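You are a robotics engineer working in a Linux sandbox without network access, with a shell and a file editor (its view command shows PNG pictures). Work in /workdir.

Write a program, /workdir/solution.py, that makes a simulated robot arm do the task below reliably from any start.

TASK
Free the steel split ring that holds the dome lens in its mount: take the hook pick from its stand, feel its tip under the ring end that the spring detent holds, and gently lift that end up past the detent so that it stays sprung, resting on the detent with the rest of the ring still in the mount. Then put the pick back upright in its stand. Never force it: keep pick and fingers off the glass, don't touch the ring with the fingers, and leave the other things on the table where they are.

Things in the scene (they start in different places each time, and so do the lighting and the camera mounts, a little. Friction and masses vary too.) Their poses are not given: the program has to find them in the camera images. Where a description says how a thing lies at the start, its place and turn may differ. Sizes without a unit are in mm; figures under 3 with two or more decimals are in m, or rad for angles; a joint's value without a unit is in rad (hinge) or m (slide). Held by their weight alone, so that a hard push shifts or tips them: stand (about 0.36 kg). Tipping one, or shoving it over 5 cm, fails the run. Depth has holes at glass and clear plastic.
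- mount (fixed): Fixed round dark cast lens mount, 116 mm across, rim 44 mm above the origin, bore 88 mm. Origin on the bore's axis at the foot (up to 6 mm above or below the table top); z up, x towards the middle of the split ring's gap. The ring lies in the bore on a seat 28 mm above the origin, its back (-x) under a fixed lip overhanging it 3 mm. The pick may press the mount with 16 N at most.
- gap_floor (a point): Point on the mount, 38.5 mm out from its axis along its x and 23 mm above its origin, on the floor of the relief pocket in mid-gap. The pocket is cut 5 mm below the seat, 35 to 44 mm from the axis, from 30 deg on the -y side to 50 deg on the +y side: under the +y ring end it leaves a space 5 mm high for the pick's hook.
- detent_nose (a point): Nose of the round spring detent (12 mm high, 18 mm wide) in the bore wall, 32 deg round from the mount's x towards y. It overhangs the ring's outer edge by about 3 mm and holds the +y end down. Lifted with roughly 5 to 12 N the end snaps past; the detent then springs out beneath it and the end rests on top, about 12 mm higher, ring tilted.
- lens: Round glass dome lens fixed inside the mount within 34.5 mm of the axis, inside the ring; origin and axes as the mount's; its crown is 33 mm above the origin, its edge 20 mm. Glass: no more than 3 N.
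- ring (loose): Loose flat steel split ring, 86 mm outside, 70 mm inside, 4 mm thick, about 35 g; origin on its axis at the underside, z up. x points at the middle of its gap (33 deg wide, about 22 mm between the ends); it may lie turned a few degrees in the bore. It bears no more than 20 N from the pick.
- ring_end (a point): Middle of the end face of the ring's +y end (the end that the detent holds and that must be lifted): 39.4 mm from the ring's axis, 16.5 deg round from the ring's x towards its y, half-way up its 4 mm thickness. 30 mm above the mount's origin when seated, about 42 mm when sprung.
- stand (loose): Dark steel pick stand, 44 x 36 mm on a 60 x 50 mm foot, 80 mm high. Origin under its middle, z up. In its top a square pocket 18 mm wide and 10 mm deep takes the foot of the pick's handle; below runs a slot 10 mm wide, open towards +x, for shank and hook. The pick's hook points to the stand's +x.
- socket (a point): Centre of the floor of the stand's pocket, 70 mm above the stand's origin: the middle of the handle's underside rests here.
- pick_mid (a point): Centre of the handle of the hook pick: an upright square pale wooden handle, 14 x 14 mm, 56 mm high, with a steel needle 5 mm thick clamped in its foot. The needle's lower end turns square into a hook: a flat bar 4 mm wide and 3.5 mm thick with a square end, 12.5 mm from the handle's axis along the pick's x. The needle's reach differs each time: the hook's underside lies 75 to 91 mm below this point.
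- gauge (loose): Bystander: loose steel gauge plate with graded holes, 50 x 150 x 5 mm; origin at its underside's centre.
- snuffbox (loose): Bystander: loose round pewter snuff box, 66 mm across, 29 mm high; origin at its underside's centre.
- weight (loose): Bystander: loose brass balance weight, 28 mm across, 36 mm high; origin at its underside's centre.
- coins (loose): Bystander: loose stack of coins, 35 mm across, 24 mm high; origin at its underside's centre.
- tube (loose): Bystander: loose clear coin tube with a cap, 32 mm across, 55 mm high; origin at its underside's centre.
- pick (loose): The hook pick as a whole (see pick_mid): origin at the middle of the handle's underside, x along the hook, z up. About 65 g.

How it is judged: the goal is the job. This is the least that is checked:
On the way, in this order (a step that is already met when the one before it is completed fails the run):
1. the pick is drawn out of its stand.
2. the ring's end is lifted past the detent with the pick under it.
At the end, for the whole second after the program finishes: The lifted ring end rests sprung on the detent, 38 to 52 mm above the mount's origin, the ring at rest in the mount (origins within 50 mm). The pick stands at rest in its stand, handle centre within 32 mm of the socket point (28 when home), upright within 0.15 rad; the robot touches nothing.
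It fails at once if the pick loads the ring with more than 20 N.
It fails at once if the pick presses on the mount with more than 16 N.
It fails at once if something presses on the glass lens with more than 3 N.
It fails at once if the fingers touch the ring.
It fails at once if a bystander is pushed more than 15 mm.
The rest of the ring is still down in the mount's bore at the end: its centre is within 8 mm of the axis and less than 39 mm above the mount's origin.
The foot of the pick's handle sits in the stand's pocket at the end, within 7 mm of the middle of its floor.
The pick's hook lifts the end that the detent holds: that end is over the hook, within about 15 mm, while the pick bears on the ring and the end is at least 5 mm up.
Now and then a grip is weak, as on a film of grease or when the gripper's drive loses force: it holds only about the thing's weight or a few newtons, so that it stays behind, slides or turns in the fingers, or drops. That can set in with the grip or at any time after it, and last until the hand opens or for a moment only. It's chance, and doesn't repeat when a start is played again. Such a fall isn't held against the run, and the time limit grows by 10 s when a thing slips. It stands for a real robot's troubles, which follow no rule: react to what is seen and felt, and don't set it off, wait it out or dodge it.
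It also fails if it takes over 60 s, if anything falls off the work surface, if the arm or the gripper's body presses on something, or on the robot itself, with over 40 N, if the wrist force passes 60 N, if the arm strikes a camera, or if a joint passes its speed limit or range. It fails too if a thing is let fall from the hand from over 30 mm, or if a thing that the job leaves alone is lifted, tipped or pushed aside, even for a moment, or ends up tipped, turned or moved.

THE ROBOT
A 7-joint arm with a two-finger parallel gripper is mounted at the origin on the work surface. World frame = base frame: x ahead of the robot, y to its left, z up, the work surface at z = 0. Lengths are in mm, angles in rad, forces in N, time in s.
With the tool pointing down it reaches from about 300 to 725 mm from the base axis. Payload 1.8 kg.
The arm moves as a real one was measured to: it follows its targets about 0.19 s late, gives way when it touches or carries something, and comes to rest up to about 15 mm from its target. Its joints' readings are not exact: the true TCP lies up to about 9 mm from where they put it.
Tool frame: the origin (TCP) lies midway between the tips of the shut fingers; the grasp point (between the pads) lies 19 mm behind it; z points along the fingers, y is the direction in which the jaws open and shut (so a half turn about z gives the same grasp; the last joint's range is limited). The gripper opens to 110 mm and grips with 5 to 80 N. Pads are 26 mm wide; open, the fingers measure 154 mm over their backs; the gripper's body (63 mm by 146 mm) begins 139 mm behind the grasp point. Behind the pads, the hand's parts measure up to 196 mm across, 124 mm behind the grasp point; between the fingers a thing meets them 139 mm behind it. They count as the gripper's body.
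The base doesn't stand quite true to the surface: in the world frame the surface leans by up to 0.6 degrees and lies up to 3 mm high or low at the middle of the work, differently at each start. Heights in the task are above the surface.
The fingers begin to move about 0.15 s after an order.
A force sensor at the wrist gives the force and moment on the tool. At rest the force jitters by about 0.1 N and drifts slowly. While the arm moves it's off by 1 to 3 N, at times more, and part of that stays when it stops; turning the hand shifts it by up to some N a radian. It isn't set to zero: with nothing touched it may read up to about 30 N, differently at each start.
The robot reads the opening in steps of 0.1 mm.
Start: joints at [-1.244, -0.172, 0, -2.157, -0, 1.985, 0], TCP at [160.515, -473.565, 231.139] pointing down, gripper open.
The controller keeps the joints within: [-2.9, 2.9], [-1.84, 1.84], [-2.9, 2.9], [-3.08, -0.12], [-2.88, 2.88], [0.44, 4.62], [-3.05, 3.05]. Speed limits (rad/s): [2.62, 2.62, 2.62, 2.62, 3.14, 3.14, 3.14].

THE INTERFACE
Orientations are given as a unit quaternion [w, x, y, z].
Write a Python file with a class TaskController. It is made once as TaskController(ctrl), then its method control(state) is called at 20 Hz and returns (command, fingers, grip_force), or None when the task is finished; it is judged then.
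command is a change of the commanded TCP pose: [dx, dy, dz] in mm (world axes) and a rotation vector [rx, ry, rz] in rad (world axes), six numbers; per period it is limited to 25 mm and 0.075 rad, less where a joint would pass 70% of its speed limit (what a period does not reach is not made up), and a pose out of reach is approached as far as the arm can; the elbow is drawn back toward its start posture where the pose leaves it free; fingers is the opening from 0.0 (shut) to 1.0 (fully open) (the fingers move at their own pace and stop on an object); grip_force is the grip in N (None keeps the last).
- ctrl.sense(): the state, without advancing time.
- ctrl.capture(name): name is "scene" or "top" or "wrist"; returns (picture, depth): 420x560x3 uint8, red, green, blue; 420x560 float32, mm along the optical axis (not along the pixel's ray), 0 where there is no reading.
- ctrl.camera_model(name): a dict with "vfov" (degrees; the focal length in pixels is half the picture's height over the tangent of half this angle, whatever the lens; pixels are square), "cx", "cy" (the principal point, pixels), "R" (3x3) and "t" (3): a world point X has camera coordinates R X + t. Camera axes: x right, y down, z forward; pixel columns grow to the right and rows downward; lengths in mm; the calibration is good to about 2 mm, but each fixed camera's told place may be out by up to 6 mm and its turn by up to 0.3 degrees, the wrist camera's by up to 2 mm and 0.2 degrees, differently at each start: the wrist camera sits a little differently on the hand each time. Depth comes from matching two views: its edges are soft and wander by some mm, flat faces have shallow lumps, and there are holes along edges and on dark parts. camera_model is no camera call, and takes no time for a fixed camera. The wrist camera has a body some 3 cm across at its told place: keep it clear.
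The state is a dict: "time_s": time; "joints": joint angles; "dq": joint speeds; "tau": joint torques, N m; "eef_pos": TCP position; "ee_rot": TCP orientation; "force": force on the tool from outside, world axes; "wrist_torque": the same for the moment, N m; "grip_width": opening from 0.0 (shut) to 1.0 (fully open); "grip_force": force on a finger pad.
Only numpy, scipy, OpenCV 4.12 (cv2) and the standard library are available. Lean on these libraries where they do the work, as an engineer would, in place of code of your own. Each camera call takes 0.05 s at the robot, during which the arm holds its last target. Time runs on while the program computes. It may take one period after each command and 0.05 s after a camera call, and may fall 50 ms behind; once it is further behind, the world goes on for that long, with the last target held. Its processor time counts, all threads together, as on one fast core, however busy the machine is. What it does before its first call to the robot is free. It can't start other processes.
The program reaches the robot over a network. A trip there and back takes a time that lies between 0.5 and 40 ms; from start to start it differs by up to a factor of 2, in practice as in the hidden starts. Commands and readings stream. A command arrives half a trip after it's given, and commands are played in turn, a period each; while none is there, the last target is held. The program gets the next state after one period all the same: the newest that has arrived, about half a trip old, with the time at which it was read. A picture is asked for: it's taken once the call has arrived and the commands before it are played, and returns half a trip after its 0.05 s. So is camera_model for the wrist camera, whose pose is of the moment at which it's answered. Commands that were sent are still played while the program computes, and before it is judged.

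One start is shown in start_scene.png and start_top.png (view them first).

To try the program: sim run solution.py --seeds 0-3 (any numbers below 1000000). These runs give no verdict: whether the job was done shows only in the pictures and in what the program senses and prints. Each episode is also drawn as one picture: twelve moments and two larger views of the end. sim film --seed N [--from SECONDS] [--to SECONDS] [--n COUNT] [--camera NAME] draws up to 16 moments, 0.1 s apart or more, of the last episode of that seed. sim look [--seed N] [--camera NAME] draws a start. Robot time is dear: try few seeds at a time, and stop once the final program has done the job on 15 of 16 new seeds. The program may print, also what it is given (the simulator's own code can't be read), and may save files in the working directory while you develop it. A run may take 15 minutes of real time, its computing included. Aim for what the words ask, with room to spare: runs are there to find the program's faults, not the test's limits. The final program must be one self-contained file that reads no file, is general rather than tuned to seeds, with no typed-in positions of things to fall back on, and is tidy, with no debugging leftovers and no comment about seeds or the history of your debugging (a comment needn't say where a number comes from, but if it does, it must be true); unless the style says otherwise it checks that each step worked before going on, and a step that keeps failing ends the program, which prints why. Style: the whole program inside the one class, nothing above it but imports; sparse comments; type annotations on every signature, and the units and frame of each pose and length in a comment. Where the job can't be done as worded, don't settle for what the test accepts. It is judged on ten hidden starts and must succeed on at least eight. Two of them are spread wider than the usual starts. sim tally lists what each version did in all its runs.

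View /workdir/start_scene.png

View /workdir/start_top.png

```bash
cd /workdir; ls -la; sim --help; sim run --help; sim film --help; sim look --help; nproc; python3 -V
```

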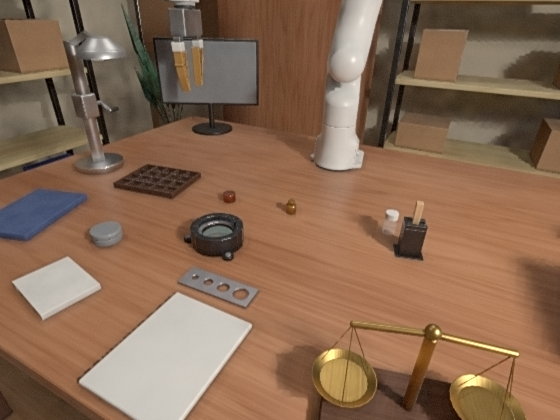

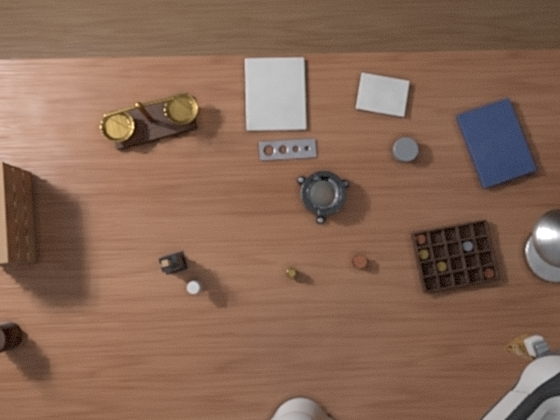

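```text
total 628
drwxr-xr-x  3 agent agent   4096 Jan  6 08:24 .
drwxr-xr-x 23 root  root    4096 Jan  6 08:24 ..
drwxr-xr-x  2 agent agent   4096 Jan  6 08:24 pics
-rw-r--r--  1 agent agent 316292 Jan  1  1970 start_scene.png
-rw-r--r--  1 agent agent 309374 Jan  1  1970 start_top.png
usage: sim [-h] {run,look,film,tally} ...

positional arguments:
  {run,look,film,tally}

options:
  -h, --help            show this help message and exit
usage: sim run [-h] [--seeds SEEDS] [--film] program

positional arguments:
  program

options:
  -h, --help     show this help message and exit
  --seeds SEEDS
  --film
usage: sim film [-h] [--seed SEED] [--from START] [--to STOP] [--n N]
                [--camera CAMERA]

options:
  -h, --help       show this help message and exit
  --seed SEED
  --from START
  --to STOP
  --n N
  --camera CAMERA
usage: sim look [-h] [--seed SEED] [--camera CAMERA]

options:
  -h, --help       show this help message and exit
  --seed SEED
  --camera CAMERA
4
Python 3.13.15
```

```bash
cd /workdir; ls pics; sim look --seed 0 --camera wrist; sim look --seed 1 --camera top; sim look --seed 2 --camera top; sim look --seed 3 --camera top; sim tally; ls pics; python3 -c "import matplotlib; print('mpl')"; pip list 2>/dev/null
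```

```text
picture: /workdir/pics/look_1.png
picture: /workdir/pics/look_2.png
picture: /workdir/pics/look_3.png
picture: /workdir/pics/look_4.png
no runs yet
look_1.png
look_2.png
look_3.png
look_4.png
Traceback (most recent call last):
  File "<string>", line 1, in <module>
    import matplotlib; print('mpl')
    ^^^^^^^^^^^^^^^^^
ModuleNotFoundError: No module named 'matplotlib'
```

View /workdir/pics/look_1.png

View /workdir/pics/look_2.png

View /workdir/pics/look_3.png

View /workdir/pics/look_4.png

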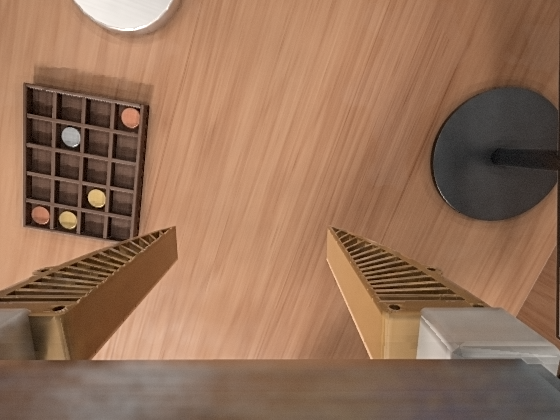

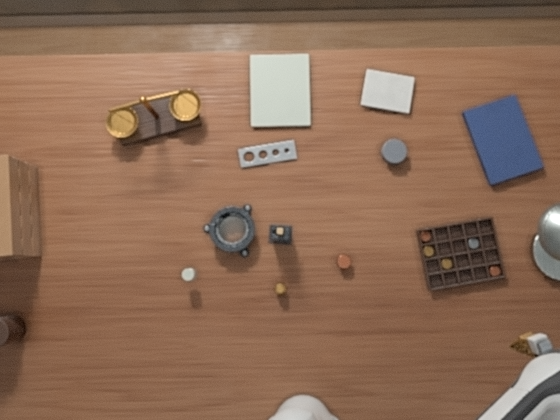

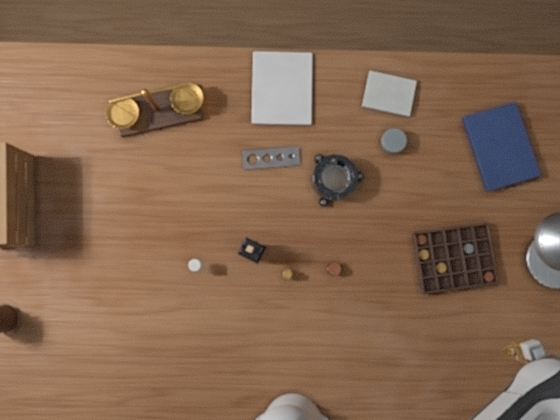

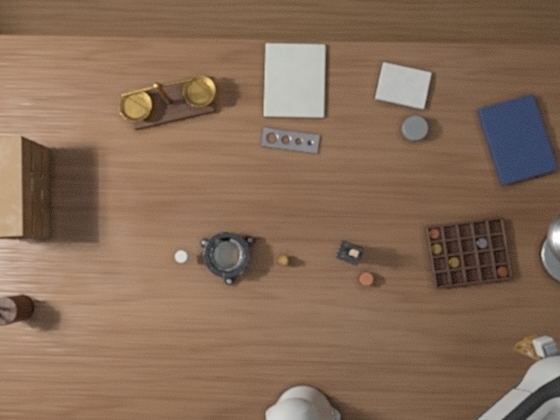

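```bash
cd /workdir; mkdir -p d; cat > grab.py <<'E'
import numpy as np, pickle, os
class TaskController:
    def __init__(s, ctrl): s.c=ctrl
    def control(s, st):
        o={'st':st}
        for n in ('top','scene','wrist'):
            o[n]=(s.c.capture(n), s.c.camera_model(n))
        k=len([f for f in os.listdir('d') if f.startswith('g')])
        pickle.dump(o,open(f'd/g{k}_{np.random.default_rng().integers(1e6)}.pk','wb'))
        print(st); print({n:o[n][1] for n in ('top','scene','wrist')})
        return None
E
sim run grab.py --seeds 0-3; ls d
```

```text
seed 0: ran (1.47 s)
  peaks (forces smoothed over 0.04 s; joint_speed as a share of its limit): {'wrist_N': 0.05, 'joint_speed': 0.0}
  printed:
    {'time_s': 0.0, 'joints': array([-1.24400328e+00, -1.72525316e-01,  2.03957692e-04, -2.15578813e+00,
           -2.06184780e-07,  1.98525818e+00,  1.91788324e-05]), 'dq': array([-2.71167182e-03, -4.89439417e-04, -1.92363308e-03,  2.99566054e-05,
            1.45737783e-03,  3.34756612e-03,  3.24993421e-04]), 'tau': array([-7.05076262e-02, -2.66188760e+01, -2.21507008e-01,  2.49189617e+01,
            7.60980058e-01,  2.58145463e+00,  4.65020199e-03]), 'eef_pos': array([ 160.78486992, -474.0656593 ,  231.9948794 ]), 'ee_rot': array([ 5.95526359e-04,  8.12766380e-01, -5.82588891e-01,  8.00636120e-04]), 'force': array([  5.76749126,  11.19020026, -18.75028808]), 'wrist_torque': array([ 0.35826524, -0.00554789,  0.10516312]), 'grip_force': 0.0, 'grip_width': 0.9995294117647058}
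    {'top': {'vfov': 43.2822012247609, 'cx': 284.64902353801557, 'cy': 206.3335418098479, 'R': array([[-0.00734138, -0.99996509, -0.00399112],
           [-0.99426068,  0.00772538, -0.10670528],
           [ 0.10673239,  0.00318485, -0.99428268]]), 't': array([  32.07866614,  549.14721577, 1318.19020246])}, 'scene': {'vfov': 62.817279295616174, 'cx': 278.5158407193242, 'cy': 208.21758682102652, 'R': array([[-0.46634844,  0.88450119,  0.01329604],
           [ 0.44580064,  0.24797518, -0.86009889],
           [-0.76405558, -0.39517839, -0.50995403]]), 't': array([ 209.30314492, -180.34193546, 1222.31691049])}, 'wrist': {'vfov': 67.65782599234186, 'cx': 276.62269715397235, 'cy': 211.65920239347116, 'R': array([[-9.47268116e-01, -3.20441790e-01, -4.19144483e-04],
           [-3.13654432e-01,  9.26934411e-01,  2.05945368e-01],
           [-6.56049828e-02,  1.95216947e-01, -9.78563401e-01]]), 't': array([-17.16761929, 463.65046677, 561.1965751 ])}}
seed 1: ran (1.47 s)
  peaks (forces smoothed over 0.04 s; joint_speed as a share of its limit): {'wrist_N': 0.06, 'joint_speed': 0.0}
  printed:
    {'time_s': 0.0, 'joints': array([-1.24399785e+00, -1.72517854e-01,  1.62090579e-04, -2.15580246e+00,
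            3.39528002e-06,  1.98528974e+00, -5.10084589e-06]), 'dq': array([-2.09035631e-03, -5.74270184e-05,  2.61049972e-03,  2.07941518e-03,
            1.68328161e-03,  1.29891135e-03,  8.59983869e-04]), 'tau': array([ 1.96695230e-01, -2.67051221e+01,  9.36478139e-02,  2.49056489e+01,
            7.82370688e-01,  2.57328949e+00,  3.97345672e-03]), 'eef_pos': array([ 160.7708678 , -474.07476218,  231.98715903]), 'ee_rot': array([ 5.94135979e-04,  8.12762591e-01, -5.82594168e-01,  8.07644763e-04]), 'force': array([  1.69543765, -10.59302238,  -4.83299388]), 'wrist_torque': array([ 0.02619907, -0.01297341,  0.02280248]), 'grip_force': 0.0, 'grip_width': 0.9995294117647058}
    {'top': {'vfov': 43.2822012247609, 'cx': 284.64902353801557, 'cy': 206.3335418098479, 'R': array([[-2.00960751e-02, -9.99794040e-01, -2.83305845e-03],
           [-9.94073459e-01,  2.02837270e-02, -1.06801353e-01],
           [ 1.06836821e-01,  6.69980192e-04, -9.94276342e-01]]), 't': array([  54.54286666,  544.39637795, 1338.21849139])}, 'scene': {'vfov': 62.817279295616174, 'cx': 278.5158407193242, 'cy': 208.21758682102652, 'R': array([[-0.42607971,  0.90461892,  0.01098544],
           [ 0.42580705,  0.21124127, -0.87980991],
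           [-0.79821327, -0.37019147, -0.47519874]]), 't': array([ 178.69379811, -177.05676726, 1210.92570239])}, 'wrist': {'vfov': 67.65782599234186, 'cx': 276.62269715397235, 'cy': 211.65920239347116, 'R': array([[-9.47278168e-01, -3.20412066e-01, -4.23565033e-04],
           [-3.13626236e-01,  9.26944041e-01,  2.05944965e-01],
           [-6.55946307e-02,  1.95220010e-01, -9.78563484e-01]]), 't': array([-17.16654065, 463.64891583, 561.19885929])}}
seed 2: ran (1.49 s)
  peaks (forces smoothed over 0.04 s; joint_speed as a share of its limit): {'wrist_N': 0.06, 'joint_speed': 0.0}
  printed:
    {'time_s': 0.0, 'joints': array([-1.24397376e+00, -1.72512730e-01,  2.10621067e-04, -2.15578867e+00,
           -1.01243324e-05,  1.98530125e+00,  3.05195881e-06]), 'dq': array([ 1.63129448e-03,  6.72902883e-04,  1.39687534e-03, -2.45063656e-03,
            1.12136710e-03, -2.84349245e-05,  2.74829201e-04]), 'tau': array([-1.34374479e-01, -2.65980354e+01, -3.03518452e-01,  2.49230754e+01,
            7.59148969e-01,  2.58419059e+00, -2.43203921e-03]), 'eef_pos': array([ 160.80354128, -474.07357484,  231.99214462]), 'ee_rot': array([ 6.08396273e-04,  8.12782738e-01, -5.82566043e-01,  8.09834448e-04]), 'force': array([ -0.43028094,  -4.09820009, -16.07105167]), 'wrist_torque': array([ 0.0904891 , -0.24118379,  0.05789855]), 'grip_force': 0.0, 'grip_width': 0.9995294117647058}
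    {'top': {'vfov': 43.2822012247609, 'cx': 284.64902353801557, 'cy': 206.3335418098479, 'R': array([[ 0.01451883, -0.99975685,  0.01659627],
           [-0.99344983, -0.01630473, -0.11309994],
           [ 0.11334304, -0.01484548, -0.993445  ]]), 't': array([  20.24284424,  552.45332267, 1339.00741137])}, 'scene': {'vfov': 62.817279295616174, 'cx': 278.5158407193242, 'cy': 208.21758682102652, 'R': array([[-0.47218618,  0.88135692, -0.01581742],
           [ 0.4440284 ,  0.22231018, -0.86799595],
           [-0.76149786, -0.41687908, -0.49631929]]), 't': array([ 233.9095999 , -189.14145569, 1229.05708091])}, 'wrist': {'vfov': 67.65782599234186, 'cx': 276.62269715397235, 'cy': 211.65920239347116, 'R': array([[-9.47262933e-01, -3.20457114e-01, -4.16373225e-04],
           [-3.13668872e-01,  9.26929479e-01,  2.05945576e-01],
           [-6.56107763e-02,  1.95215214e-01, -9.78563358e-01]]), 't': array([-17.16791912, 463.64768174, 561.19932419])}}
seed 3: ran (1.47 s)
  peaks (forces smoothed over 0.04 s; joint_speed as a share of its limit): {'wrist_N': 0.05, 'joint_speed': 0.0}
  printed:
    {'time_s': 0.0, 'joints': array([-1.24398642e+00, -1.72521037e-01,  2.53568866e-04, -2.15579171e+00,
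            2.00289613e-05,  1.98528466e+00,  6.90784803e-06]), 'dq': array([ 4.15199539e-05,  1.99705378e-03,  6.77494726e-05, -1.30563101e-03,
           -3.15421752e-04, -1.54772068e-03,  1.61966636e-04]), 'tau': array([-3.03768169e-01, -2.67843127e+01, -5.07006272e-01,  2.48741677e+01,
            7.45585244e-01,  2.56865926e+00,  7.55975437e-03]), 'eef_pos': array([ 160.8229821 , -474.06040055,  231.99339292]), 'ee_rot': array([ 5.96860930e-04,  8.12786730e-01, -5.82560484e-01,  8.11139024e-04]), 'force': array([ 5.25905817, -0.06024109,  0.41476851]), 'wrist_torque': array([-0.00619464, -0.07125309,  0.03746797]), 'grip_force': 0.0, 'grip_width': 0.9995294117647058}
    {'top': {'vfov': 43.2822012247609, 'cx': 284.64902353801557, 'cy': 206.3335418098479, 'R': array([[ 0.02343211, -0.99968269, -0.0092446 ],
           [-0.99526679, -0.02245424, -0.09455064],
           [ 0.09431306,  0.01141636, -0.99547713]]), 't': array([  41.48592532,  528.86233341, 1346.07537861])}, 'scene': {'vfov': 62.817279295616174, 'cx': 278.5158407193242, 'cy': 208.21758682102652, 'R': array([[-0.45732365,  0.88925263, -0.00921087],
           [ 0.4546216 ,  0.22487537, -0.8618296 ],
           [-0.76431294, -0.39832252, -0.50711428]]), 't': array([ 221.49984403, -197.06086142, 1223.34874037])}, 'wrist': {'vfov': 67.65782599234186, 'cx': 276.62269715397235, 'cy': 211.65920239347116, 'R': array([[-9.47245716e-01, -3.20508014e-01, -4.06796664e-04],
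           [-3.13717104e-01,  9.26914129e-01,  2.05941195e-01],
           [-6.56287378e-02,  1.95204534e-01, -9.78564284e-01]]), 't': array([-17.17148885, 463.65038205, 561.19776402])}}
4 run
g0_46924.pk
g1_953048.pk
g2_528932.pk
g3_24927.pk
```

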